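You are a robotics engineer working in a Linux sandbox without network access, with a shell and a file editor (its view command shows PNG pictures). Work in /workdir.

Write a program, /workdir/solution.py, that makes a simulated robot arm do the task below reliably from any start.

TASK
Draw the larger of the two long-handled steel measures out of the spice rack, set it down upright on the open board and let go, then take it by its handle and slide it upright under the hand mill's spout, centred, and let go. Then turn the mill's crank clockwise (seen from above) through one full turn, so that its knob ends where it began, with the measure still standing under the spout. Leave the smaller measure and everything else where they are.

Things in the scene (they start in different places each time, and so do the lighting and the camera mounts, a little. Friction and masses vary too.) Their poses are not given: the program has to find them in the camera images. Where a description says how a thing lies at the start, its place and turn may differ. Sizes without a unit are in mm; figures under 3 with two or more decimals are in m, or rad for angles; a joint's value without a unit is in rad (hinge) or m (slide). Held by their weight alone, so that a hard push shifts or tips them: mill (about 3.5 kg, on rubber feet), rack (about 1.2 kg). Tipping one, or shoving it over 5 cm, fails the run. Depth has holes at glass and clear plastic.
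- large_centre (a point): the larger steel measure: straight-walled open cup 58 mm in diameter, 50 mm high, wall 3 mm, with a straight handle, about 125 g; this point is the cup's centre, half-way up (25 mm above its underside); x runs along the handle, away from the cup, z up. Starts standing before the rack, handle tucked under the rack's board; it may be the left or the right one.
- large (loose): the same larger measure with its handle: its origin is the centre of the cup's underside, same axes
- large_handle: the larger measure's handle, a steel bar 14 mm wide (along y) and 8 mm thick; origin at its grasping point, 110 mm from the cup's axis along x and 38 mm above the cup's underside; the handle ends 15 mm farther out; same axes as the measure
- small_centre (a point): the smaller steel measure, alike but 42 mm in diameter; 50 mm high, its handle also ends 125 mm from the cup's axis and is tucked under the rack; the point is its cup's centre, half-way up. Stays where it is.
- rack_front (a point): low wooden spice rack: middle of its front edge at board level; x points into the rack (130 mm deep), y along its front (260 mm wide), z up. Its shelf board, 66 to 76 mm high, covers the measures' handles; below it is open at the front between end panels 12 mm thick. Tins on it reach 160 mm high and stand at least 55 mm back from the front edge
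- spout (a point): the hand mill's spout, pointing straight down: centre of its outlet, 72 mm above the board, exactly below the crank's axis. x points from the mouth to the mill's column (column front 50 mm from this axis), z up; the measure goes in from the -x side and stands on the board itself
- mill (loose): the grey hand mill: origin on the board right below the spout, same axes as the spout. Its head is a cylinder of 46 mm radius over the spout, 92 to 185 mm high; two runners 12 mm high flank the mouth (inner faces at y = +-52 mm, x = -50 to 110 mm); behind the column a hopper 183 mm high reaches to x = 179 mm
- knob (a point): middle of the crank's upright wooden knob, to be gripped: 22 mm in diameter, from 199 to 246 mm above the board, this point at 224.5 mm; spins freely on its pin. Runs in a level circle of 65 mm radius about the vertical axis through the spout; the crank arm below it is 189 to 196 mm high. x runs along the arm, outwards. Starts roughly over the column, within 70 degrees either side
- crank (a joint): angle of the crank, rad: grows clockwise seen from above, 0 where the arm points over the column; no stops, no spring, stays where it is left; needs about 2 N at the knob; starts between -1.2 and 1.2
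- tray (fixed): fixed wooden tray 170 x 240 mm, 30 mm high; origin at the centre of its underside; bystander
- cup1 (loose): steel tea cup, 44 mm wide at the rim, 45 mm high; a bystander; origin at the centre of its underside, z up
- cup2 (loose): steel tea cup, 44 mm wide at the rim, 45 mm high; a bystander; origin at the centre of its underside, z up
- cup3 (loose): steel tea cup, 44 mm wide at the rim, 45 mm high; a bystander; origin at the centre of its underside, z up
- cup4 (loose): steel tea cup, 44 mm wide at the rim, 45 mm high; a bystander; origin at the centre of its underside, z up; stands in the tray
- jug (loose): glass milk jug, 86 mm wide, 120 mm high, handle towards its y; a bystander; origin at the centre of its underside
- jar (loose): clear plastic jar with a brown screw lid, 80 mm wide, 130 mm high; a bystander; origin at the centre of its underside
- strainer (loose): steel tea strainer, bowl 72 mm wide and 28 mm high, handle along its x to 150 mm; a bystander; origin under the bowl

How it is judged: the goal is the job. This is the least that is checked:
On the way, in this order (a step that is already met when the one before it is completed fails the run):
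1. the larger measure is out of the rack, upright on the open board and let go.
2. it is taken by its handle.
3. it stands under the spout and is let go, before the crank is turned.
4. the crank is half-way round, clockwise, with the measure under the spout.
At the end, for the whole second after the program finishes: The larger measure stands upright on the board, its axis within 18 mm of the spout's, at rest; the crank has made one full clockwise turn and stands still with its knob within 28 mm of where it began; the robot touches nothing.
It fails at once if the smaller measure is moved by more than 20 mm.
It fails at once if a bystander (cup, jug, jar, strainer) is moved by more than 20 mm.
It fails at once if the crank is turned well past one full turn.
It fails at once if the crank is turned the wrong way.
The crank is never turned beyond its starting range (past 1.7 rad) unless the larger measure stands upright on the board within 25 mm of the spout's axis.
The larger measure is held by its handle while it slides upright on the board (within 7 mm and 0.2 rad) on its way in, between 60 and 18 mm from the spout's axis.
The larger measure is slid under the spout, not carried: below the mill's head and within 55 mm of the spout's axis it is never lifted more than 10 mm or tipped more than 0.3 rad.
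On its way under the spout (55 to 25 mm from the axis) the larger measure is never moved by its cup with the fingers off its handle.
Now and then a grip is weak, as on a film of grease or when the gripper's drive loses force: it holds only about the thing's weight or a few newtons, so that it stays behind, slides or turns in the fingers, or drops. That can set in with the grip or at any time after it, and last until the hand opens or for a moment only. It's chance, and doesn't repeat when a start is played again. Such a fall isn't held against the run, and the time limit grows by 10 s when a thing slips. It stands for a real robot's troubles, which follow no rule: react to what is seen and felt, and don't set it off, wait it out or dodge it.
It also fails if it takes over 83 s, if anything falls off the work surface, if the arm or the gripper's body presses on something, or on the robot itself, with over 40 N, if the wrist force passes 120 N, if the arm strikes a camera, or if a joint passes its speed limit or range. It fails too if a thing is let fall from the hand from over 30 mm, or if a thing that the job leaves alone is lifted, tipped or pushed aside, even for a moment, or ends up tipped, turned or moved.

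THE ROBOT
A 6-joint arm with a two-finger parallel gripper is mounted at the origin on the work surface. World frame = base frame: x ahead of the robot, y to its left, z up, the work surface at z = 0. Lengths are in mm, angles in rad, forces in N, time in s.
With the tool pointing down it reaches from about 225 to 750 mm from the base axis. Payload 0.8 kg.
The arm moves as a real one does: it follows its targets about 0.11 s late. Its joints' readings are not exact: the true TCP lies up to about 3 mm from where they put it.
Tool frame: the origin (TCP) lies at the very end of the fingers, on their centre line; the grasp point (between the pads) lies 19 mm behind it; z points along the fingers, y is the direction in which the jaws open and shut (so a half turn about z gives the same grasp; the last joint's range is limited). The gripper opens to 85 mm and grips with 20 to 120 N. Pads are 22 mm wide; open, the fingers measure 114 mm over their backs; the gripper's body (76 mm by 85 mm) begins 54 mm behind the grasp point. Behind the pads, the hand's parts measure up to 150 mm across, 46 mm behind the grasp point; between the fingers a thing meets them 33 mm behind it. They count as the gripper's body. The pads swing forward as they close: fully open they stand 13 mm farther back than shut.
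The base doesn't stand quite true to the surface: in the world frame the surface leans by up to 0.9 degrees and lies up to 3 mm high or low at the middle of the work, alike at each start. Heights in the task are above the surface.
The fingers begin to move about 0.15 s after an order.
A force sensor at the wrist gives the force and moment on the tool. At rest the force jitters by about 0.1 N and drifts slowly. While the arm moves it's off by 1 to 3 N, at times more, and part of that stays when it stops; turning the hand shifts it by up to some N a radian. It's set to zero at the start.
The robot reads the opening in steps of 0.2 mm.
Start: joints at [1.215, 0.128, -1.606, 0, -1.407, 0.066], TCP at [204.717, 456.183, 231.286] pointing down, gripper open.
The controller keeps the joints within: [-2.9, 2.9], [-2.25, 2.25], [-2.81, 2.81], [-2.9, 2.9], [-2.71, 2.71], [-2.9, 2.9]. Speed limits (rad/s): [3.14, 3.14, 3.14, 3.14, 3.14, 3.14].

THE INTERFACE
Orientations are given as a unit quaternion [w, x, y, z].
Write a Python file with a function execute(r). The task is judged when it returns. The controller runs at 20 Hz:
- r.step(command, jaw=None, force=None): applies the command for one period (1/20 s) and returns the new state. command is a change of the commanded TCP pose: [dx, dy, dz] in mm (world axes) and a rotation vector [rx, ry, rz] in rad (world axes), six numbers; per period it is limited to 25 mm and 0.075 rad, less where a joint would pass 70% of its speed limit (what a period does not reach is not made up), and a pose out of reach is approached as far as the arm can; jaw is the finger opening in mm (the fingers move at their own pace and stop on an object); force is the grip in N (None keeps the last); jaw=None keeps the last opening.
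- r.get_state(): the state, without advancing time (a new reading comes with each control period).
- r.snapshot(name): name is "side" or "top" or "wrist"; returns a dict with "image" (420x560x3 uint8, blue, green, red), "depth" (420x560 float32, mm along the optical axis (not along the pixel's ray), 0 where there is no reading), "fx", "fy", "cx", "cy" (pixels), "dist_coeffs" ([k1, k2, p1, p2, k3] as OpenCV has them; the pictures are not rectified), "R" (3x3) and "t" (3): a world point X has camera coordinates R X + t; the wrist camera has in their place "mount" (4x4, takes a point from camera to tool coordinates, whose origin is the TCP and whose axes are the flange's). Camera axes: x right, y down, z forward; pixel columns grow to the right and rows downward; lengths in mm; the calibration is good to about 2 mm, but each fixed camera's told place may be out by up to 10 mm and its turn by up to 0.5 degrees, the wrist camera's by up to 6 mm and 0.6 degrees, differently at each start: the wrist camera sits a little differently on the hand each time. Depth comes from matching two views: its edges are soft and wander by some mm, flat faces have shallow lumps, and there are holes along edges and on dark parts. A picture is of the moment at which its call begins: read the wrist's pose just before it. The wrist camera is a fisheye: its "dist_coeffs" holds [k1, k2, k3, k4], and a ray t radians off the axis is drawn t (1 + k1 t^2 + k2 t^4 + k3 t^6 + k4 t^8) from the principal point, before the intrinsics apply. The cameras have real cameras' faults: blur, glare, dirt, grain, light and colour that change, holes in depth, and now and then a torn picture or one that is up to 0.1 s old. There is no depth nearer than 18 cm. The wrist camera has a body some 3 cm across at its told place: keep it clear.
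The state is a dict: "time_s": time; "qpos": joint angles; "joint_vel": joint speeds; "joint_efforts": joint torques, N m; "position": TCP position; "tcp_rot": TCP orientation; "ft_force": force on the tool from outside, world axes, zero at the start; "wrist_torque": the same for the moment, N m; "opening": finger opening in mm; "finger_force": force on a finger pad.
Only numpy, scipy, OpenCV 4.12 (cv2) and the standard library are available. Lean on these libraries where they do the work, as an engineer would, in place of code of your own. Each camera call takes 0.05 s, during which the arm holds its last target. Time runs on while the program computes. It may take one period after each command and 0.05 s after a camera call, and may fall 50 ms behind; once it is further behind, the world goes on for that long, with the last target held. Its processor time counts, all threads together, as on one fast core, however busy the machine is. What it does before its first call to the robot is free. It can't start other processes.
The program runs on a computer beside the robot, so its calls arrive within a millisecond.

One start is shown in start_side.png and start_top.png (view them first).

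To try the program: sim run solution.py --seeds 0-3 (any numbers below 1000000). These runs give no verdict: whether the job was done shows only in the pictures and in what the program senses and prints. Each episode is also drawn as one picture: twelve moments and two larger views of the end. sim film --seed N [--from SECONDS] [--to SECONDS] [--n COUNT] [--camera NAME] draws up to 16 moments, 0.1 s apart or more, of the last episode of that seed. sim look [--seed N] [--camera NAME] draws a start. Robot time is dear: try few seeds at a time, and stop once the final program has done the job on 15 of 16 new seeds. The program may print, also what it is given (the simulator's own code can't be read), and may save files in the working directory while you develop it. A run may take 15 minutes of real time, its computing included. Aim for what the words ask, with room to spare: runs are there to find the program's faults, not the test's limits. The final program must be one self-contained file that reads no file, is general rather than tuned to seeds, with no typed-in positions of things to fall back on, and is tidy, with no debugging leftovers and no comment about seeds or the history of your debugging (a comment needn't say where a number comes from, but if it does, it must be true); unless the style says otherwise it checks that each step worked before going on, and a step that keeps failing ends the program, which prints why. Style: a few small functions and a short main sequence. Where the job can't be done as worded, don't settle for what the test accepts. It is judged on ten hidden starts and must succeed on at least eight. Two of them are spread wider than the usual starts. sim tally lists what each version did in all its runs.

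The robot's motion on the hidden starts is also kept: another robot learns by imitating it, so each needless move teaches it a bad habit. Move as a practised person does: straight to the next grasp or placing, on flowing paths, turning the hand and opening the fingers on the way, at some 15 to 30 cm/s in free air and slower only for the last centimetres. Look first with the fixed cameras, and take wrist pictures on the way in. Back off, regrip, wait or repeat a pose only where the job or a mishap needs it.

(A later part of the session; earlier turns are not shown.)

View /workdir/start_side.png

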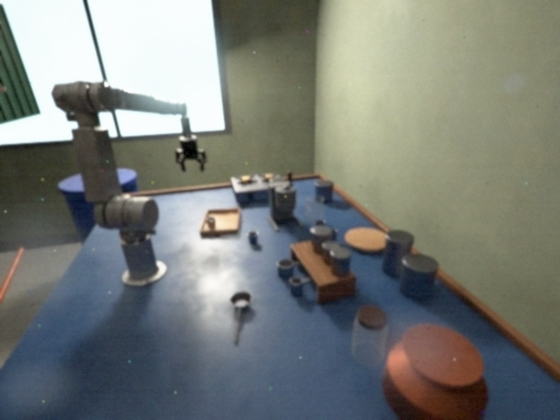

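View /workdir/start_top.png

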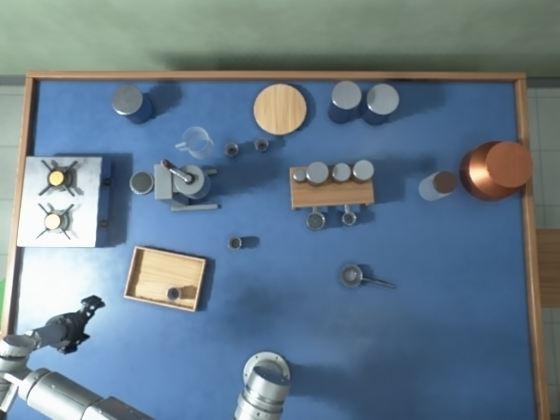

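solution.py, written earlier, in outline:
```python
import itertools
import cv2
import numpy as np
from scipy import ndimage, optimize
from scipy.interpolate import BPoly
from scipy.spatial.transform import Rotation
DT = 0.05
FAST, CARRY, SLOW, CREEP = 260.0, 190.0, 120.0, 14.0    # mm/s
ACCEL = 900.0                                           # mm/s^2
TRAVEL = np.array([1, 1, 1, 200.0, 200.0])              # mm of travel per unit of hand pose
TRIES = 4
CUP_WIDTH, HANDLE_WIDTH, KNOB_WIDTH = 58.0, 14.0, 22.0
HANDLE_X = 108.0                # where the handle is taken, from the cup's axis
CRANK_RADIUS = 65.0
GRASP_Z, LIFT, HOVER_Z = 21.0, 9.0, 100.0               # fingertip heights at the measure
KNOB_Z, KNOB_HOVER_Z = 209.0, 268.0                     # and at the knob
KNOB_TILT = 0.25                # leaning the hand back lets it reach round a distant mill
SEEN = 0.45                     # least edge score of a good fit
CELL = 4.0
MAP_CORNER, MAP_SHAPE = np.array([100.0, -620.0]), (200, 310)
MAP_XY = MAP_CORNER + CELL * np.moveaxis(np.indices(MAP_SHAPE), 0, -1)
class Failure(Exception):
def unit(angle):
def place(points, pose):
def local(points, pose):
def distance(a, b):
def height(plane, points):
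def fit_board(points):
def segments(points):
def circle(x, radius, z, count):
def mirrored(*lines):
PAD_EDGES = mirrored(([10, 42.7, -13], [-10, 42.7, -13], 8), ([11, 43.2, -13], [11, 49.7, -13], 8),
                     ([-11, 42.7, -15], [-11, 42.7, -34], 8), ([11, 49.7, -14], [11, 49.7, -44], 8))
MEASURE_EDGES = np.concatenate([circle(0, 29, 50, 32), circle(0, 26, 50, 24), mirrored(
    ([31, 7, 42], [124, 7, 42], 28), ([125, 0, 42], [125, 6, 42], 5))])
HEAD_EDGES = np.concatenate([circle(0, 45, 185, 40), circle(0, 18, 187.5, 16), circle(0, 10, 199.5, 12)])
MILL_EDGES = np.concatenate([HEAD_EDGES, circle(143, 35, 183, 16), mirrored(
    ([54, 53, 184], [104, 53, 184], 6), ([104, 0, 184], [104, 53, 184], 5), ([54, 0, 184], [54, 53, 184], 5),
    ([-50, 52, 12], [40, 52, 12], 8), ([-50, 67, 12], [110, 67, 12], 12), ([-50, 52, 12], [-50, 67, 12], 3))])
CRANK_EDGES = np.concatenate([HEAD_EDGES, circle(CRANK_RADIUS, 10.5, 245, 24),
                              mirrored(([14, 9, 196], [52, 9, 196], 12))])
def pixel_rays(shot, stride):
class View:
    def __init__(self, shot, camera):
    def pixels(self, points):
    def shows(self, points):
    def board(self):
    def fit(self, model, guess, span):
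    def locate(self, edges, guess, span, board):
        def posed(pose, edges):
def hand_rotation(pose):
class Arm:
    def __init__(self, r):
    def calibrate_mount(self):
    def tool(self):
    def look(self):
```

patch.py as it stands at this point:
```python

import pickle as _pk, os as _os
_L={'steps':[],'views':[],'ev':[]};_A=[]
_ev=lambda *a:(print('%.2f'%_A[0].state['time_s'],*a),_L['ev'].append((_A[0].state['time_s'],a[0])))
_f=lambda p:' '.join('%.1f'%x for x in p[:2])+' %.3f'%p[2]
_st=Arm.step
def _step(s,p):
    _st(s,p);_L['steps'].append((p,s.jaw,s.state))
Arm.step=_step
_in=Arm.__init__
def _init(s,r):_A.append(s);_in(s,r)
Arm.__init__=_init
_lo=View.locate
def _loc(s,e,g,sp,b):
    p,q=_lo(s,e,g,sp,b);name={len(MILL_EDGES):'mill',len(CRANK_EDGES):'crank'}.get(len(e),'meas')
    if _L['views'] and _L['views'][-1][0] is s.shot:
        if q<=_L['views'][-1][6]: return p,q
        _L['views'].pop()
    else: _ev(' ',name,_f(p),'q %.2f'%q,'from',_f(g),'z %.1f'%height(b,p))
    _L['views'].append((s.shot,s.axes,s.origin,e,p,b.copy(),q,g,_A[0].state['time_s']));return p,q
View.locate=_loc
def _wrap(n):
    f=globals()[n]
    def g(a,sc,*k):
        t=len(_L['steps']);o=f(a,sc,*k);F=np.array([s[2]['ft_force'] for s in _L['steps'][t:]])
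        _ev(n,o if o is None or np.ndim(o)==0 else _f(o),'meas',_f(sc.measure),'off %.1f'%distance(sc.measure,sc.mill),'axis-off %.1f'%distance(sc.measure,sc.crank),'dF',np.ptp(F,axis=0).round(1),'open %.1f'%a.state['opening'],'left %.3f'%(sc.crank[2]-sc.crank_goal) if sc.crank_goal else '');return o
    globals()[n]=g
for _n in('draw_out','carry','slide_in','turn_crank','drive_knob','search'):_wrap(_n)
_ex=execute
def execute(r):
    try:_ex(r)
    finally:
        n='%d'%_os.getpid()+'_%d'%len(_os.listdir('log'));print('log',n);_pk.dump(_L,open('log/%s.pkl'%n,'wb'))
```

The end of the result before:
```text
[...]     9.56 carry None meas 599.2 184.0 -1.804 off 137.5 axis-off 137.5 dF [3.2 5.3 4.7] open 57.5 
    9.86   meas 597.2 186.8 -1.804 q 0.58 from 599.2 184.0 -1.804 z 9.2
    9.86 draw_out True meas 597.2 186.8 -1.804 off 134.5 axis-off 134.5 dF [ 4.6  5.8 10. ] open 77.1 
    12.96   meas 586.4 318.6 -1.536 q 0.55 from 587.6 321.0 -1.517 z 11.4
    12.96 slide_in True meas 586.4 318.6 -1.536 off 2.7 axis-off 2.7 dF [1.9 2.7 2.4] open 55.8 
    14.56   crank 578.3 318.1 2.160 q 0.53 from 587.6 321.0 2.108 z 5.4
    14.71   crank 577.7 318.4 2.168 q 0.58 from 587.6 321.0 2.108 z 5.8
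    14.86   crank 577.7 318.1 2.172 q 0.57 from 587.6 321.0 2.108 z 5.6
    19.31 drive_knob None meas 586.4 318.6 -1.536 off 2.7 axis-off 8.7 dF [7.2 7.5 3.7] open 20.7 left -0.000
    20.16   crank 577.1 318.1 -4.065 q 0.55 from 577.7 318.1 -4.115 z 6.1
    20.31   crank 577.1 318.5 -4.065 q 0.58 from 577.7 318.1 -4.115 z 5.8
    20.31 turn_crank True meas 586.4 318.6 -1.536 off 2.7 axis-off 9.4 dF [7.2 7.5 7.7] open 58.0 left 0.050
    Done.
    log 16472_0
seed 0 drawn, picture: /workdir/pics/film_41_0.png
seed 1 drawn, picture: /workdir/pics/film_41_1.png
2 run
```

View /workdir/pics/film_41_1.png

```bash
cd /workdir; cat > lv.py <<'E'
import solution as S,numpy as np,cv2,pickle,sys
def posed(E,p,b):
    f=S.place(E.reshape(-1,3),p).reshape(-1,2,2);return np.dstack([f,S.height(b,f)])+E[...,2:]*np.r_[-b[:2],1]
def mk(w):
    c=np.eye(4);c[:3,:3]=w[1];c[:3,3]=w[2];return S.View(w[0],c)
def show(w,z=2):
    v=mk(w);im=cv2.resize(w[0]['image'],None,fx=z,fy=z,interpolation=cv2.INTER_CUBIC);P=posed(w[3],w[4],w[5]).mean(1);uv=(v.pixels(P[v.shows(P)])+.5)*z-.5
    for a in uv:cv2.circle(im,tuple(np.round(a).astype(int).tolist()),1,(0,255,0),-1)
    im=cv2.getRectSubPix(im,(500,480),tuple((uv.min(0)+uv.max(0))/2) if len(uv) else (560,420));return cv2.putText(im,'%.2f q%.2f'%(w[8],w[6]),(5,20),0,.7,(0,0,255),2)
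if __name__=='__main__':
    ims=[]
    for n in sys.argv[1:]:
        n,_,sel=n.partition(':');V=pickle.load(open('log/%s.pkl'%n,'rb'))['views']
        ims+=[show(V[int(i)]) for i in (sel.split(',') if sel else range(len(V)))]
    ims+=[ims[0]*0]*(-len(ims)%4)
    cv2.imwrite('a.png',np.vstack([np.hstack(ims[i:i+4]) for i in range(0,len(ims),4)]))
E
python3 lv.py 16473_1:1,5,6,7,9,12 16472_0:1,5,6,7,9,12
cat > ls.py <<'E'
import pickle,sys,numpy as np
np.set_printoptions(suppress=True,linewidth=200)
L=pickle.load(open('log/%s.pkl'%sys.argv[1],'rb'));a,b=map(float,sys.argv[2:4]);pp=None
for p,j,s in L['steps']:
    v=0 if pp is None else np.linalg.norm(s['position']-pp['position'])/(s['time_s']-pp['time_s']);pp=s
    if a<=s['time_s']<=b:print('%.2f'%s['time_s'],p[:3].round(1),'%.2f'%p[3],'v%.0f'%v,'F',s['ft_force'].round(1),j,'%.1f %.0f'%(s['opening'],s['finger_force']),'q6 %.2f'%s['qpos'][5])
E
python3 ls.py 16473_1 4.5 6.8;echo; python3 ls.py 16473_1 9 12.4; echo; python3 ls.py 16473_1 15.8 20.6
```

View /workdir/a.png

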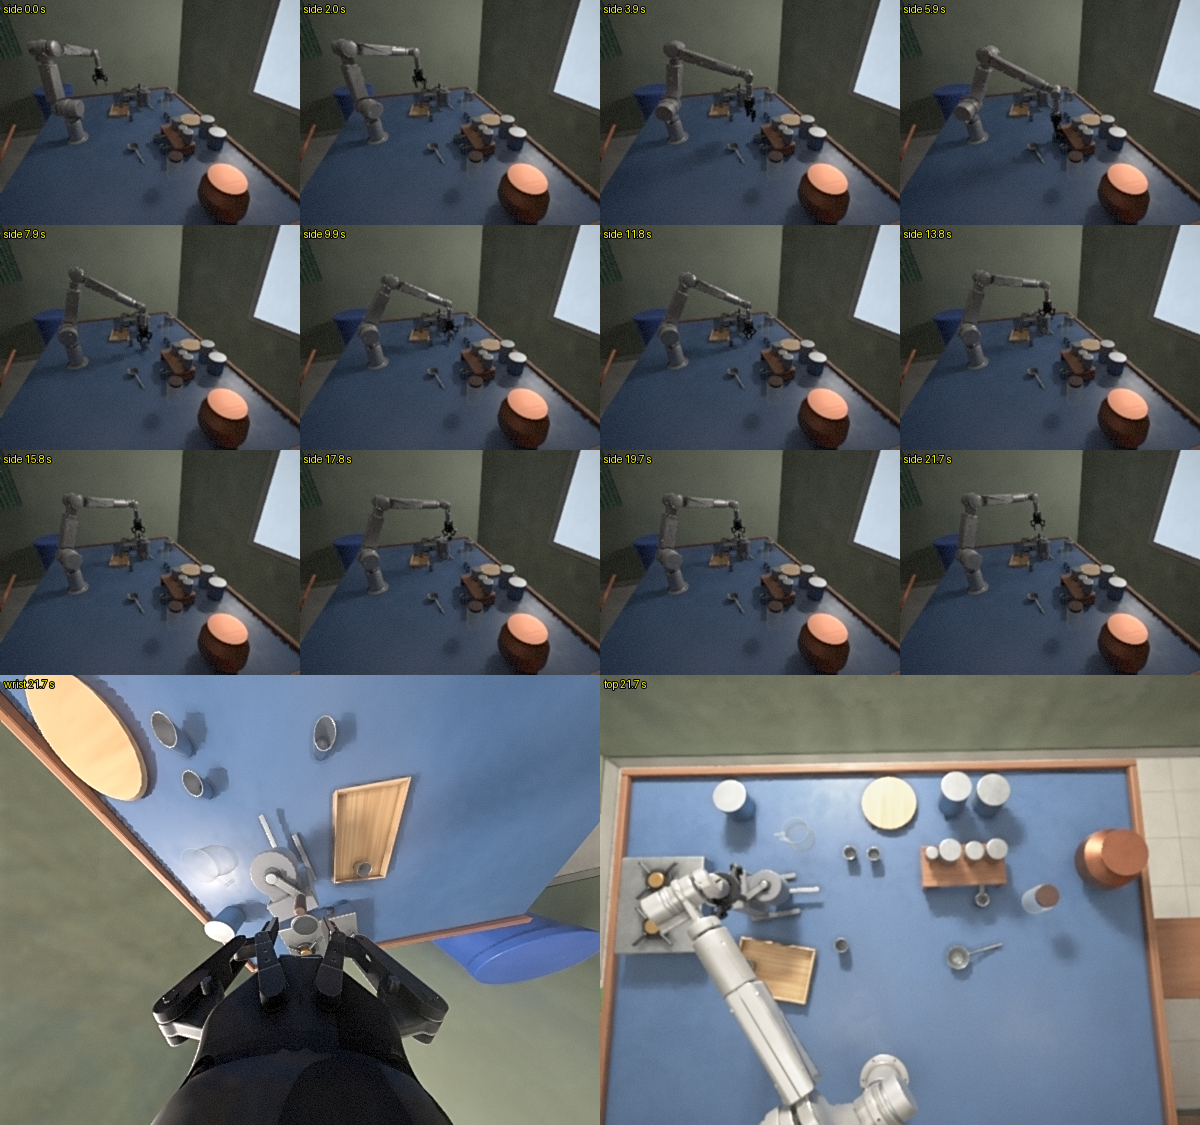

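```text
4.52 [ 531.1 -264.   102.4] 0.06 v169 F [ 3.3 -3.  -0.6] 85.0 85.0 0 q6 -0.46
4.57 [ 533.8 -270.4  100.5] 0.05 v110 F [ 3.1 -2.1 -0.5] 85.0 85.0 0 q6 -0.46
4.67 [ 536.2 -275.2   97.4] 0.05 v110 F [ 3.2 -3.6 -0.4] 85.0 85.0 0 q6 -0.46
4.72 [ 538.1 -278.6   93.4] 0.05 v81 F [ 2.8 -2.8  0.5] 85.0 85.0 0 q6 -0.46
4.77 [ 539.5 -280.3   88.6] 0.06 v87 F [ 2.3 -3.5  0.6] 85.0 85.0 0 q6 -0.47
4.82 [ 540.6 -281.1   83.4] 0.07 v102 F [ 3.2 -3.1  0.2] 85.0 85.0 0 q6 -0.48
4.87 [ 541.8 -282.    78.1] 0.09 v111 F [ 3.3 -3.3  0.5] 85.0 85.0 0 q6 -0.49
4.92 [ 543.  -282.9   72.9] 0.10 v114 F [ 3.4 -2.7  0.3] 85.0 85.0 0 q6 -0.50
4.97 [ 543.3 -283.1   67.1] 0.10 v114 F [ 3.2 -2.7  0.4] 85.0 85.0 0 q6 -0.51
5.02 [ 543.4 -283.2   61.1] 0.10 v112 F [ 3.2 -3.  -0.3] 85.0 85.0 0 q6 -0.52
5.07 [ 543.5 -283.3   55.1] 0.11 v109 F [ 3.3 -3.1 -0.6] 85.0 85.0 0 q6 -0.53
5.12 [ 543.6 -283.4   49.1] 0.11 v114 F [ 2.5 -2.6 -0.1] 85.0 85.0 0 q6 -0.53
5.17 [ 543.7 -283.4   43.1] 0.11 v120 F [ 2.5 -3.7 -0.5] 85.0 85.0 0 q6 -0.53
5.22 [ 543.9 -283.5   37.1] 0.11 v122 F [ 3.5 -3.1  0.3] 85.0 85.0 0 q6 -0.53
5.27 [ 544.  -283.6   31.1] 0.11 v123 F [ 3.4 -3.3  0.1] 85.0 85.0 0 q6 -0.54
5.32 [ 544.1 -283.7   25.7] 0.11 v121 F [ 3.2 -2.6 -0.8] 85.0 85.0 0 q6 -0.54
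5.37 [ 544.2 -283.8   21.6] 0.11 v118 F [ 2.9 -2.5  0.1] 85.0 85.0 0 q6 -0.54
5.42 [ 544.2 -283.8   18.8] 0.11 v106 F [ 2.7 -2.2 -1. ] 85.0 85.0 0 q6 -0.54
5.47 [ 544.2 -283.8   18.1] 0.11 v85 F [ 2.6 -2.5 -0.5] 85.0 85.0 0 q6 -0.54
5.52 [ 544.2 -283.8   18.1] 0.11 v55 F [ 2.6 -2.9 -0.3] 46.0 85.0 0 q6 -0.54
5.62 [ 544.2 -283.8   18.1] 0.11 v12 F [ 3.  -2.4  0.1] 46.0 84.5 0 q6 -0.54
5.67 [ 544.2 -283.8   18.1] 0.11 v2 F [ 3.2 -2.5  0.2] 46.0 78.3 0 q6 -0.54
5.72 [ 544.2 -283.8   18.1] 0.11 v1 F [ 3.  -2.6  0.1] 46.0 71.6 0 q6 -0.54
5.78 [ 544.2 -283.8   18.1] 0.11 v1 F [ 3.  -2.5  0.2] 46.0 64.7 0 q6 -0.54
5.83 [ 544.2 -283.8   18.1] 0.11 v9 F [-4.7  1.4 15.9] 46.0 57.8 41 q6 -0.54
5.88 [ 544.2 -283.8   18.1] 0.11 v8 F [ 3.5 -2.9 -0.6] 46.0 57.8 43 q6 -0.54
5.92 [ 544.2 -283.8   20.4] 0.11 v1 F [ 3.2 -2.5 -0.3] 46.0 57.8 43 q6 -0.54
5.97 [ 544.2 -283.8   24.9] 0.11 v4 F [ 3.2 -2.6 -1.6] 46.0 57.8 43 q6 -0.54
6.03 [ 542.1 -283.7   28.7] 0.12 v33 F [ 2.9 -2.1 -1.9] 46.0 57.8 43 q6 -0.54
6.08 [ 538.1 -283.3   31.4] 0.12 v69 F [ 3.3 -1.9 -1.4] 46.0 57.8 43 q6 -0.54
6.12 [ 532.5 -282.8   32.5] 0.12 v85 F [ 3.6 -2.4 -0.9] 46.0 57.8 43 q6 -0.55
6.17 [ 525.5 -281.9   32. ] 0.12 v93 F [ 3.5 -2.8  0.2] 46.0 57.8 43 q6 -0.55
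6.22 [ 517.6 -280.2   30.4] 0.11 v115 F [ 3.  -3.4 -0.4] 46.0 57.8 43 q6 -0.55
6.28 [ 509.9 -277.6   28.9] 0.09 v135 F [ 2.7 -2.8 -0.6] 46.0 57.8 43 q6 -0.55
6.33 [ 503.1 -274.4   28.2] 0.06 v157 F [ 2.4 -3.4 -0.2] 46.0 57.8 43 q6 -0.54
6.38 [ 497.2 -270.9   28.1] 0.03 v166 F [ 3.2 -3.  -1.6] 46.0 57.8 43 q6 -0.53
6.42 [ 491.9 -267.3   28.2] -0.00 v158 F [ 2.  -2.9 -2.1] 46.0 57.8 43 q6 -0.50
6.47 [ 487.1 -263.5   28.2] -0.04 v143 F [ 2.2 -2.9 -1.1] 46.0 57.8 43 q6 -0.47
6.53 [ 482.8 -259.6   28.3] -0.08 v128 F [ 2.3 -4.  -1.4] 46.0 57.8 43 q6 -0.43
6.58 [ 479.  -255.6   28.4] -0.12 v120 F [ 2.3 -3.5 -1.2] 46.0 57.8 43 q6 -0.40
6.62 [ 475.4 -251.5   28.5] -0.16 v115 F [ 2.6 -3.4 -1. ] 46.0 57.8 43 q6 -0.36
6.67 [ 471.9 -247.4   28.6] -0.19 v111 F [ 3.2 -3.7 -0.8] 46.0 57.8 43 q6 -0.31
6.72 [ 468.7 -243.2   28.7] -0.23 v109 F [ 3.6 -3.8 -0.7] 46.0 57.8 43 q6 -0.27
6.78 [ 465.9 -238.9   28.8] -0.27 v107 F [ 2.9 -4.1 -1.3] 46.0 57.8 43 q6 -0.23

9.03 [481.2  31.4  31.1] -1.81 v176 F [-0.9 -8.2 -0.4] 46.0 57.8 43 q6 1.87
9.07 [486.3  39.1  31.1] -1.82 v179 F [-1.1 -8.4 -0.7] 46.0 57.8 43 q6 1.91
9.12 [491.7  46.8  31.1] -1.83 v181 F [-0.8 -8.  -0.5] 46.0 57.8 43 q6 1.93
9.18 [497.1  54.4  31.1] -1.83 v184 F [-1.1 -8.1 -1.1] 46.0 57.8 43 q6 1.96
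9.22 [502.9  61.9  31.1] -1.84 v186 F [-1.5 -8.1 -1.9] 46.0 57.8 43 q6 1.98
9.28 [509.   69.1  31. ] -1.84 v187 F [-1.  -7.8 -0.8] 46.0 57.8 43 q6 2.00
9.32 [514.5  75.8  31. ] -1.84 v188 F [-0.6 -7.6 -1.2] 46.0 57.8 43 q6 2.02
9.38 [519.6  81.4  31. ] -1.84 v185 F [-1.  -7.7 -0.9] 46.0 57.8 43 q6 2.04
9.43 [523.8  86.   30.9] -1.84 v172 F [-0.8 -7.3 -0.3] 46.0 57.8 43 q6 2.05
9.47 [527.2  89.8  30.9] -1.84 v152 F [-0.5 -7.9 -0.8] 46.0 57.8 43 q6 2.06
9.53 [529.8  92.6  30.9] -1.84 v128 F [-0.7 -7.3 -1.4] 46.0 57.8 43 q6 2.06
9.57 [531.5  94.4  29. ] -1.84 v103 F [-0.5 -7.5 -1.1] 46.0 57.8 43 q6 2.07
9.62 [531.8  94.8  26.2] -1.84 v82 F [ 0.2 -7.4 -0.4] 46.0 57.8 43 q6 2.07
9.68 [531.5  94.4  24.9] -1.84 v57 F [-0.4 -7.9 -0.4] 46.0 57.8 43 q6 2.08
9.72 [531.5  94.4  24.2] -1.84 v46 F [-0.9 -7.7 -1.7] 46.0 57.8 43 q6 2.08
9.78 [531.5  94.4  23.5] -1.84 v32 F [-0.9 -7.8 -1.2] 46.0 57.8 43 q6 2.08
9.82 [531.5  94.4  22.8] -1.84 v18 F [-0.7 -7.9 -1.2] 46.0 57.8 43 q6 2.08
9.88 [531.5  94.4  22.1] -1.84 v13 F [-1.  -7.7 -1. ] 46.0 57.8 43 q6 2.08
9.93 [531.5  94.4  21.4] -1.84 v13 F [-0.7 -7.9 -1. ] 46.0 57.8 43 q6 2.08
9.97 [531.5  94.4  20.7] -1.84 v14 F [-1.3 -7.9 -0.9] 46.0 57.8 43 q6 2.08
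10.03 [531.5  94.4  20. ] -1.84 v16 F [-1.1 -7.6 -1.5] 46.0 57.8 43 q6 2.08
10.07 [531.5  94.4  19.3] -1.84 v9 F [-2.  -6.5 10. ] 46.0 57.8 44 q6 2.08
10.12 [531.5  94.4  21.6] -1.84 v2 F [-2.3 -7.7 10.2] 46.0 57.8 44 q6 2.08
10.18 [531.5  94.4  21.6] -1.84 v1 F [-2.5 -8.1  8.8] 80 57.8 44 q6 2.08
10.22 [531.5  94.4  21.6] -1.84 v2 F [-1.9 -8.4  5.4] 80 57.8 43 q6 2.08
10.28 [531.5  94.4  21.6] -1.84 v0 F [-1.5 -8.7  5. ] 80 57.8 43 q6 2.08
10.32 [531.5  94.4  21.6] -1.84 v3 F [-0.6 -7.7  0.9] 80 63.5 0 q6 2.08
10.38 [531.5  94.4  21.6] -1.84 v0 F [-0.6 -7.8  0.5] 80 70.6 0 q6 2.08
10.43 [531.5  94.4  21.6] -1.84 v1 F [-0.6 -7.8  0.3] 80 77.3 0 q6 2.08
10.53 [530.8  92.3  21.6] -1.84 v0 F [-0.8 -7.7  0.2] 80 80.0 0 q6 2.08
10.57 [529.5  88.   21.6] -1.84 v10 F [-0.8 -7.2  0.3] 80 80.0 0 q6 2.08
10.62 [527.5  81.6  21.6] -1.85 v45 F [-0.4 -7.2  0.2] 80 80.0 0 q6 2.07
10.68 [524.8  73.   21.5] -1.85 v88 F [-0.5 -7.1  0.6] 80 80.0 0 q6 2.07
10.72 [521.5  62.3  21.5] -1.85 v133 F [-0.2 -7.1  0.1] 80 80.0 0 q6 2.06
10.78 [517.7  50.   21.5] -1.86 v181 F [-1.4 -7.6  0.4] 80 80.0 0 q6 2.05
10.82 [514.6  39.9  21.5] -1.86 v220 F [-1.  -8.6 -0.3] 50 80.0 0 q6 2.03
10.88 [511.8  30.8  21.5] -1.87 v232 F [-1.3 -8.5 -0.2] 50 80.0 0 q6 2.02
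10.93 [509.   21.8  21.5] -1.87 v219 F [-0.8 -8.8 -0.5] 50 80.0 0 q6 2.00
10.97 [506.5  13.8  21.5] -1.87 v202 F [-0.9 -8.5  0.1] 50 74.3 0 q6 1.99
11.03 [504.4   7.   21.5] -1.87 v186 F [-0.9 -8.7  0.4] 50 67.4 0 q6 1.98
11.07 [502.6   1.3  21.5] -1.88 v168 F [-1.3 -8.  -0.9] 50 60.3 0 q6 1.97
11.12 [501.2  -3.1  21.4] -1.88 v144 F [-1.6 -8.5 -0. ] 50 52.9 0 q6 1.96
11.18 [500.2  -6.3  21.4] -1.88 v118 F [-2.  -8.  -0.4] 50 50.1 0 q6 1.95
11.22 [499.8  -7.9  21.4] -1.88 v92 F [-1.1 -8.  -0. ] 50 50.1 0 q6 1.94
11.28 [499.8  -7.9  21.4] -1.88 v63 F [-1.8 -8.3  0.1] 2.0 50.1 0 q6 1.93
11.32 [499.8  -7.9  21.4] -1.88 v33 F [-1.6 -8.2 -0.2] 2.0 50.1 0 q6 1.93
11.38 [499.8  -7.9  21.4] -1.88 v10 F [-1.3 -8.1 -0.3] 2.0 50.1 0 q6 1.93
11.43 [499.8  -7.9  21.4] -1.88 v1 F [-1.1 -7.7 -0.3] 2.0 44.2 0 q6 1.93
11.47 [499.8  -7.9  21.4] -1.88 v1 F [-1.1 -7.6 -0.4] 2.0 36.8 0 q6 1.93
11.53 [499.8  -7.9  21.4] -1.88 v0 F [-1.2 -7.7 -0.2] 2.0 29.2 0 q6 1.93
11.57 [499.8  -7.9  21.4] -1.88 v0 F [-1.2 -7.7 -0.2] 2.0 21.7 0 q6 1.93
11.62 [499.8  -7.9  21.4] -1.88 v0 F [-1.  -7.7  0. ] 2.0 14.3 0 q6 1.93
11.68 [499.8  -7.9  21.4] -1.88 v0 F [-1.4 -7.8  0.2] 2.0 13.1 41 q6 1.93
11.72 [499.8  -7.9  21.4] -1.88 v0 F [-1.3 -7.7  0.4] 2.0 13.1 41 q6 1.93
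11.78 [500.1  -7.1  21.4] -1.87 v0 F [-1.  -7.7  0.4] 2.0 13.1 41 q6 1.93
11.82 [500.7  -5.4  21.4] -1.85 v2 F [-0.6 -8.3  0.6] 2.0 13.1 41 q6 1.93
11.88 [501.6  -3.   21.5] -1.82 v13 F [-1.1 -8.9  0. ] 2.0 13.1 41 q6 1.91
11.93 [502.5  -0.5  21.5] -1.79 v32 F [-0.5 -8.8  0.2] 2.0 13.6 18 q6 1.90
11.97 [503.4   2.3  21.5] -1.77 v46 F [-0.5 -8.8 -0.5] 2.0 13.6 15 q6 1.88
12.03 [504.3   5.1  21.5] -1.74 v53 F [-0.6 -8.7 -0.6] 2.0 13.6 14 q6 1.86
12.07 [505.2   8.2  21.5] -1.72 v57 F [-0.3 -7.9 -0.3] 2.0 13.6 14 q6 1.84
12.12 [506.   11.3  21.5] -1.69 v60 F [ 0.  -8.6 -0.2] 2.0 13.6 14 q6 1.82
12.18 [506.9  14.8  21.5] -1.67 v64 F [-0.1 -8.4 -0.5] 2.0 13.6 14 q6 1.80
12.22 [507.8  18.3  21.6] -1.64 v67 F [-0.3 -8.2  0.3] 2.0 13.6 14 q6 1.78
12.28 [508.7  22.1  21.6] -1.62 v70 F [-0.3 -7.7 -0.3] 2.0 13.6 14 q6 1.76
12.32 [509.6  26.   21.6] -1.60 v74 F [-0.1 -7.8 -0.1] 2.0 13.6 14 q6 1.75
12.38 [510.4  30.2  21.6] -1.58 v77 F [-0.1 -8.  -0.6] 2.0 13.6 14 q6 1.73

15.88 [569.2 279.8 268.8] -1.96 v104 F [-1.  -7.2 -0.9] 58 58.0 0 q6 2.35
15.93 [573.1 282.4 265.5] -1.96 v74 F [-1.3 -7.3 -1.3] 58 58.0 0 q6 2.35
15.97 [575.5 283.8 260.9] -1.96 v85 F [-1.6 -7.1 -0.6] 58 58.0 0 q6 2.36
16.02 [576.3 284.2 255.3] -1.96 v105 F [-0.9 -7.8 -0.2] 58 58.0 0 q6 2.36
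16.07 [576.5 284.1 249.3] -1.96 v113 F [-0.6 -7.4 -0.7] 58 58.0 0 q6 2.36
16.12 [576.7 284.1 243.3] -1.96 v114 F [-0.7 -7.3 -1.1] 58 58.0 0 q6 2.36
16.18 [576.9 284.  237.3] -1.96 v120 F [-1.3 -7.5 -0.7] 58 58.0 0 q6 2.35
16.23 [577.1 284.  231.3] -1.96 v123 F [-0.9 -7.7 -1.1] 58 58.0 0 q6 2.35
16.27 [577.3 283.9 225.3] -1.96 v123 F [-1.1 -8.  -1.1] 58 58.0 0 q6 2.35
16.32 [577.4 283.9 219.4] -1.96 v120 F [-1.  -7.7 -0.8] 58 58.0 0 q6 2.35
16.38 [577.6 283.8 214.7] -1.96 v119 F [-1.6 -8.2 -1.2] 58 58.0 0 q6 2.34
16.43 [577.7 283.8 211.3] -1.96 v112 F [-1.8 -8.2 -1.1] 58 58.0 0 q6 2.34
16.48 [577.8 283.8 209.6] -1.96 v96 F [-1.3 -7.4 -1.4] 58 58.0 0 q6 2.34
16.52 [577.8 283.8 209.6] -1.96 v69 F [-1.4 -7.2 -1.3] 10.0 58.0 0 q6 2.34
16.57 [577.8 283.8 209.6] -1.96 v36 F [-1.4 -7.5 -1.5] 10.0 58.0 0 q6 2.34
16.62 [577.8 283.8 209.6] -1.96 v9 F [-1.3 -7.4 -1.2] 10.0 58.0 0 q6 2.34
16.68 [577.8 283.8 209.6] -1.96 v4 F [-1.3 -7.4 -1.1] 10.0 52.1 0 q6 2.34
16.73 [577.8 283.8 209.6] -1.96 v2 F [-1.3 -7.3 -1.2] 10.0 44.9 0 q6 2.34
16.77 [577.8 283.8 209.6] -1.96 v1 F [-1.4 -7.4 -1. ] 10.0 37.3 0 q6 2.34
16.82 [577.8 283.8 209.6] -1.96 v1 F [-2.6 -7.2  0.7] 10.0 29.7 2 q6 2.34
16.88 [577.8 283.8 209.6] -1.96 v8 F [-4.2 -6.5  2. ] 10.0 22.2 1 q6 2.34
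16.93 [577.8 283.8 209.6] -1.96 v4 F [-4.3 -8.3  4.3] 10.0 20.8 39 q6 2.34
16.98 [577.8 283.8 209.6] -1.96 v0 F [-4.4 -8.3  4. ] 10.0 20.8 39 q6 2.34
17.02 [578.1 282.8 209.6] -1.96 v0 F [-4.5 -8.1  4.1] 10.0 20.8 39 q6 2.34
17.07 [579.  281.  209.6] -1.96 v4 F [-4.6 -7.   4. ] 10.0 20.8 39 q6 2.34
17.12 [580.3 278.4 209.5] -1.96 v18 F [-4.2 -6.3  4. ] 10.0 20.8 39 q6 2.33
17.18 [582.  274.9 209.5] -1.96 v37 F [-4.  -5.8  1.4] 10.0 20.8 39 q6 2.33
17.23 [583.9 270.4 209.4] -1.96 v58 F [-3.5 -5.8  1.3] 10.0 20.8 39 q6 2.33
17.27 [585.8 264.8 209.3] -1.96 v79 F [-3.4 -5.4  1.6] 10.0 20.8 39 q6 2.32
17.32 [587.3 258.1 209.2] -1.96 v99 F [-4.7 -5.   2.1] 10.0 20.8 39 q6 2.31
17.38 [588.1 251.  209.1] -1.96 v117 F [-6.4 -5.8  2.7] 10.0 20.8 39 q6 2.30
17.43 [587.9 243.7 209.1] -1.96 v131 F [-8.3 -5.2  4.4] 10.0 20.8 39 q6 2.29
17.48 [586.8 236.5 209. ] -1.96 v136 F [-8.  -4.2  4.7] 10.0 20.8 40 q6 2.28
17.52 [584.9 229.5 209. ] -1.96 v139 F [-8.2 -3.   4.3] 10.0 20.8 39 q6 2.27
17.57 [582.1 222.6 209. ] -1.96 v143 F [-6.9 -2.8  3.8] 10.0 20.8 39 q6 2.25
17.62 [578.8 216.2 209. ] -1.96 v144 F [-5.9 -2.2  3.4] 10.0 20.8 39 q6 2.24
17.68 [574.7 210.1 209. ] -1.96 v142 F [-6.  -1.8  3.6] 10.0 20.8 39 q6 2.23
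17.73 [570.  204.5 209. ] -1.96 v142 F [-5.5 -2.1  3.1] 10.0 20.8 39 q6 2.22
17.77 [564.7 199.5 209. ] -1.96 v142 F [-4.2 -1.6  2.6] 10.0 20.8 39 q6 2.21
17.82 [559.  195.1 209.1] -1.96 v143 F [-2.8 -1.8  2.6] 10.0 20.8 39 q6 2.21
17.88 [552.8 191.2 209.1] -1.96 v143 F [-2.3 -1.1  1.6] 10.0 20.8 39 q6 2.20
17.93 [546.2 188.1 209.2] -1.96 v142 F [-2.  -0.7  1.9] 10.0 20.8 39 q6 2.19
17.98 [539.3 185.8 209.3] -1.96 v142 F [-1.9 -0.6  1.7] 10.0 20.8 39 q6 2.19
18.02 [532.2 184.3 209.4] -1.96 v142 F [-1.2 -1.2  0.5] 10.0 20.8 39 q6 2.19
18.07 [524.9 183.5 209.5] -1.96 v142 F [-0.1 -0.6  0.4] 10.0 20.8 39 q6 2.19
18.12 [517.6 183.5 209.6] -1.96 v142 F [ 0.1  0.1 -0.8] 10.0 20.8 39 q6 2.19
18.18 [510.4 184.5 209.7] -1.96 v141 F [ 0.9 -0.4 -1.6] 10.0 20.8 39 q6 2.19
18.23 [503.3 186.2 209.9] -1.96 v141 F [ 1.5 -2.3 -1.5] 10.0 20.8 39 q6 2.19
18.27 [496.4 188.5 210. ] -1.96 v141 F [ 2.6 -1.6 -2. ] 10.0 20.8 39 q6 2.20
18.32 [489.8 191.7 210.1] -1.96 v140 F [ 3.5 -1.8 -1.7] 10.0 20.8 39 q6 2.20
18.38 [483.6 195.6 210.3] -1.96 v139 F [ 4.1 -2.1 -1.9] 10.0 20.8 39 q6 2.21
18.43 [477.9 200.2 210.4] -1.96 v139 F [ 3.4 -3.2 -2.4] 10.0 20.8 39 q6 2.22
18.48 [472.7 205.3 210.5] -1.96 v139 F [ 4.2 -4.5 -3.4] 10.0 20.8 39 q6 2.24
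18.52 [468.1 210.9 210.7] -1.96 v138 F [ 3.7 -5.9 -2.7] 10.0 20.8 39 q6 2.25
18.57 [464.1 216.9 210.8] -1.96 v139 F [ 3.1 -6.6 -2.1] 10.0 20.8 39 q6 2.26
18.62 [460.7 223.3 210.9] -1.96 v139 F [ 2.5 -6.9 -2.8] 10.0 20.8 39 q6 2.28
18.68 [458. 230. 211.] -1.96 v139 F [ 2.7 -8.6 -1.6] 10.0 20.8 39 q6 2.29
18.73 [456.  236.9 211.1] -1.96 v140 F [ 1.5 -9.2 -1.2] 10.0 20.8 39 q6 2.31
18.77 [454.8 244.  211.2] -1.96 v141 F [  1.1 -10.   -0.1] 10.0 20.8 40 q6 2.33
18.82 [454.3 251.2 211.3] -1.96 v140 F [ 1.4 -8.7 -0.5] 10.0 20.8 40 q6 2.34
18.88 [454.6 258.4 211.3] -1.96 v140 F [ 1.4 -9.4 -1. ] 10.0 20.8 40 q6 2.36
18.93 [455.8 265.5 211.4] -1.96 v140 F [  1.4 -10.6  -0.6] 10.0 20.8 40 q6 2.37
18.98 [457.7 272.4 211.4] -1.96 v146 F [  0.3 -11.   -1.1] 10.0 20.8 40 q6 2.39
19.02 [460.4 279.1 211.4] -1.96 v151 F [  0.5 -11.4  -0.8] 10.0 20.8 39 q6 2.40
19.07 [463.8 285.5 211.4] -1.96 v152 F [  0.3 -11.7  -1.2] 10.0 20.8 39 q6 2.41
19.12 [467.9 291.4 211.4] -1.96 v150 F [  0.6 -12.5  -0.2] 10.0 20.8 39 q6 2.42
19.18 [472.7 296.8 211.4] -1.96 v146 F [  0.1 -11.9   0.3] 10.0 20.8 40 q6 2.43
19.23 [478.1 301.6 211.4] -1.96 v147 F [ -0.7 -12.    0.9] 10.0 20.8 40 q6 2.44
19.27 [483.9 305.9 211.3] -1.96 v146 F [ -1.3 -12.3   0.6] 10.0 20.8 40 q6 2.44
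19.32 [490.2 309.5 211.3] -1.96 v142 F [ -1.1 -12.8   0.8] 10.0 20.8 40 q6 2.45
19.38 [496.9 312.3 211.2] -1.96 v142 F [ -2.  -12.6   0.8] 10.0 20.8 40 q6 2.45
19.43 [503.8 314.4 211.1] -1.96 v142 F [ -1.7 -12.8   1.4] 10.0 20.8 40 q6 2.45
19.48 [511.  315.6 211. ] -1.96 v141 F [ -2.6 -13.5   1.9] 10.0 20.8 40 q6 2.45
19.52 [518.3 316.1 210.9] -1.96 v141 F [ -3.  -12.9   2.6] 10.0 20.8 40 q6 2.44
19.57 [525.5 315.7 210.8] -1.96 v141 F [ -3.2 -12.2   2.9] 10.0 20.8 40 q6 2.44
19.62 [532.7 314.6 210.6] -1.96 v141 F [ -4.  -11.1   3.1] 10.0 20.8 40 q6 2.43
19.68 [539.7 312.8 210.5] -1.96 v141 F [ -4.6 -10.8   2.7] 10.0 20.8 40 q6 2.43
19.73 [546.5 310.2 210.4] -1.96 v140 F [ -5.2 -10.3   3.5] 10.0 20.8 40 q6 2.42
19.77 [552.8 307.  210.2] -1.96 v140 F [-4.9 -9.8  3.6] 10.0 20.8 40 q6 2.41
19.82 [558.2 303.5 210.1] -1.96 v139 F [-5.4 -9.5  3.3] 10.0 20.8 40 q6 2.40
19.88 [562.6 299.9 210. ] -1.96 v135 F [-5.6 -9.2  3.2] 10.0 20.8 40 q6 2.39
19.93 [566.2 296.4 209.9] -1.96 v127 F [-4.8 -8.1  4. ] 10.0 20.8 40 q6 2.38
19.98 [569.1 293.2 209.8] -1.96 v116 F [-3.8 -7.4  3.2] 10.0 20.8 40 q6 2.37
20.02 [571.4 290.4 209.8] -1.96 v104 F [-3.  -6.   2.7] 10.0 20.8 40 q6 2.37
20.07 [573.2 288.2 209.7] -1.96 v90 F [-1.7 -4.9  1.7] 10.0 20.8 40 q6 2.36
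20.12 [574.5 286.6 209.7] -1.96 v76 F [-1.2 -5.   1.8] 10.0 20.8 40 q6 2.35
20.18 [575.3 285.7 209.7] -1.96 v62 F [-0.6 -4.9  1.9] 10.0 20.8 40 q6 2.35
20.23 [575.3 285.7 209.7] -1.96 v46 F [-0.8 -4.6  1.3] 58 20.8 40 q6 2.35
20.27 [575.3 285.7 209.7] -1.96 v28 F [-0.1 -5.   1.3] 58 20.8 40 q6 2.34
20.32 [575.3 285.7 209.7] -1.96 v11 F [ 0.2 -4.4  1.2] 58 20.8 40 q6 2.34
20.38 [575.3 285.7 209.7] -1.96 v13 F [-1.3 -7.8 -0.8] 58 26.7 0 q6 2.34
20.43 [575.3 285.7 209.7] -1.96 v10 F [-1.3 -7.7 -1. ] 58 34.1 0 q6 2.34
20.48 [575.3 285.7 209.7] -1.96 v2 F [-1.1 -7.6 -0.8] 58 41.7 0 q6 2.34
20.52 [575.3 285.7 209.7] -1.96 v0 F [-1.1 -7.5 -0.9] 58 49.1 0 q6 2.34
20.57 [575.3 285.7 209.7] -1.96 v1 F [-1.1 -7.6 -0.9] 58 56.4 0 q6 2.34
```

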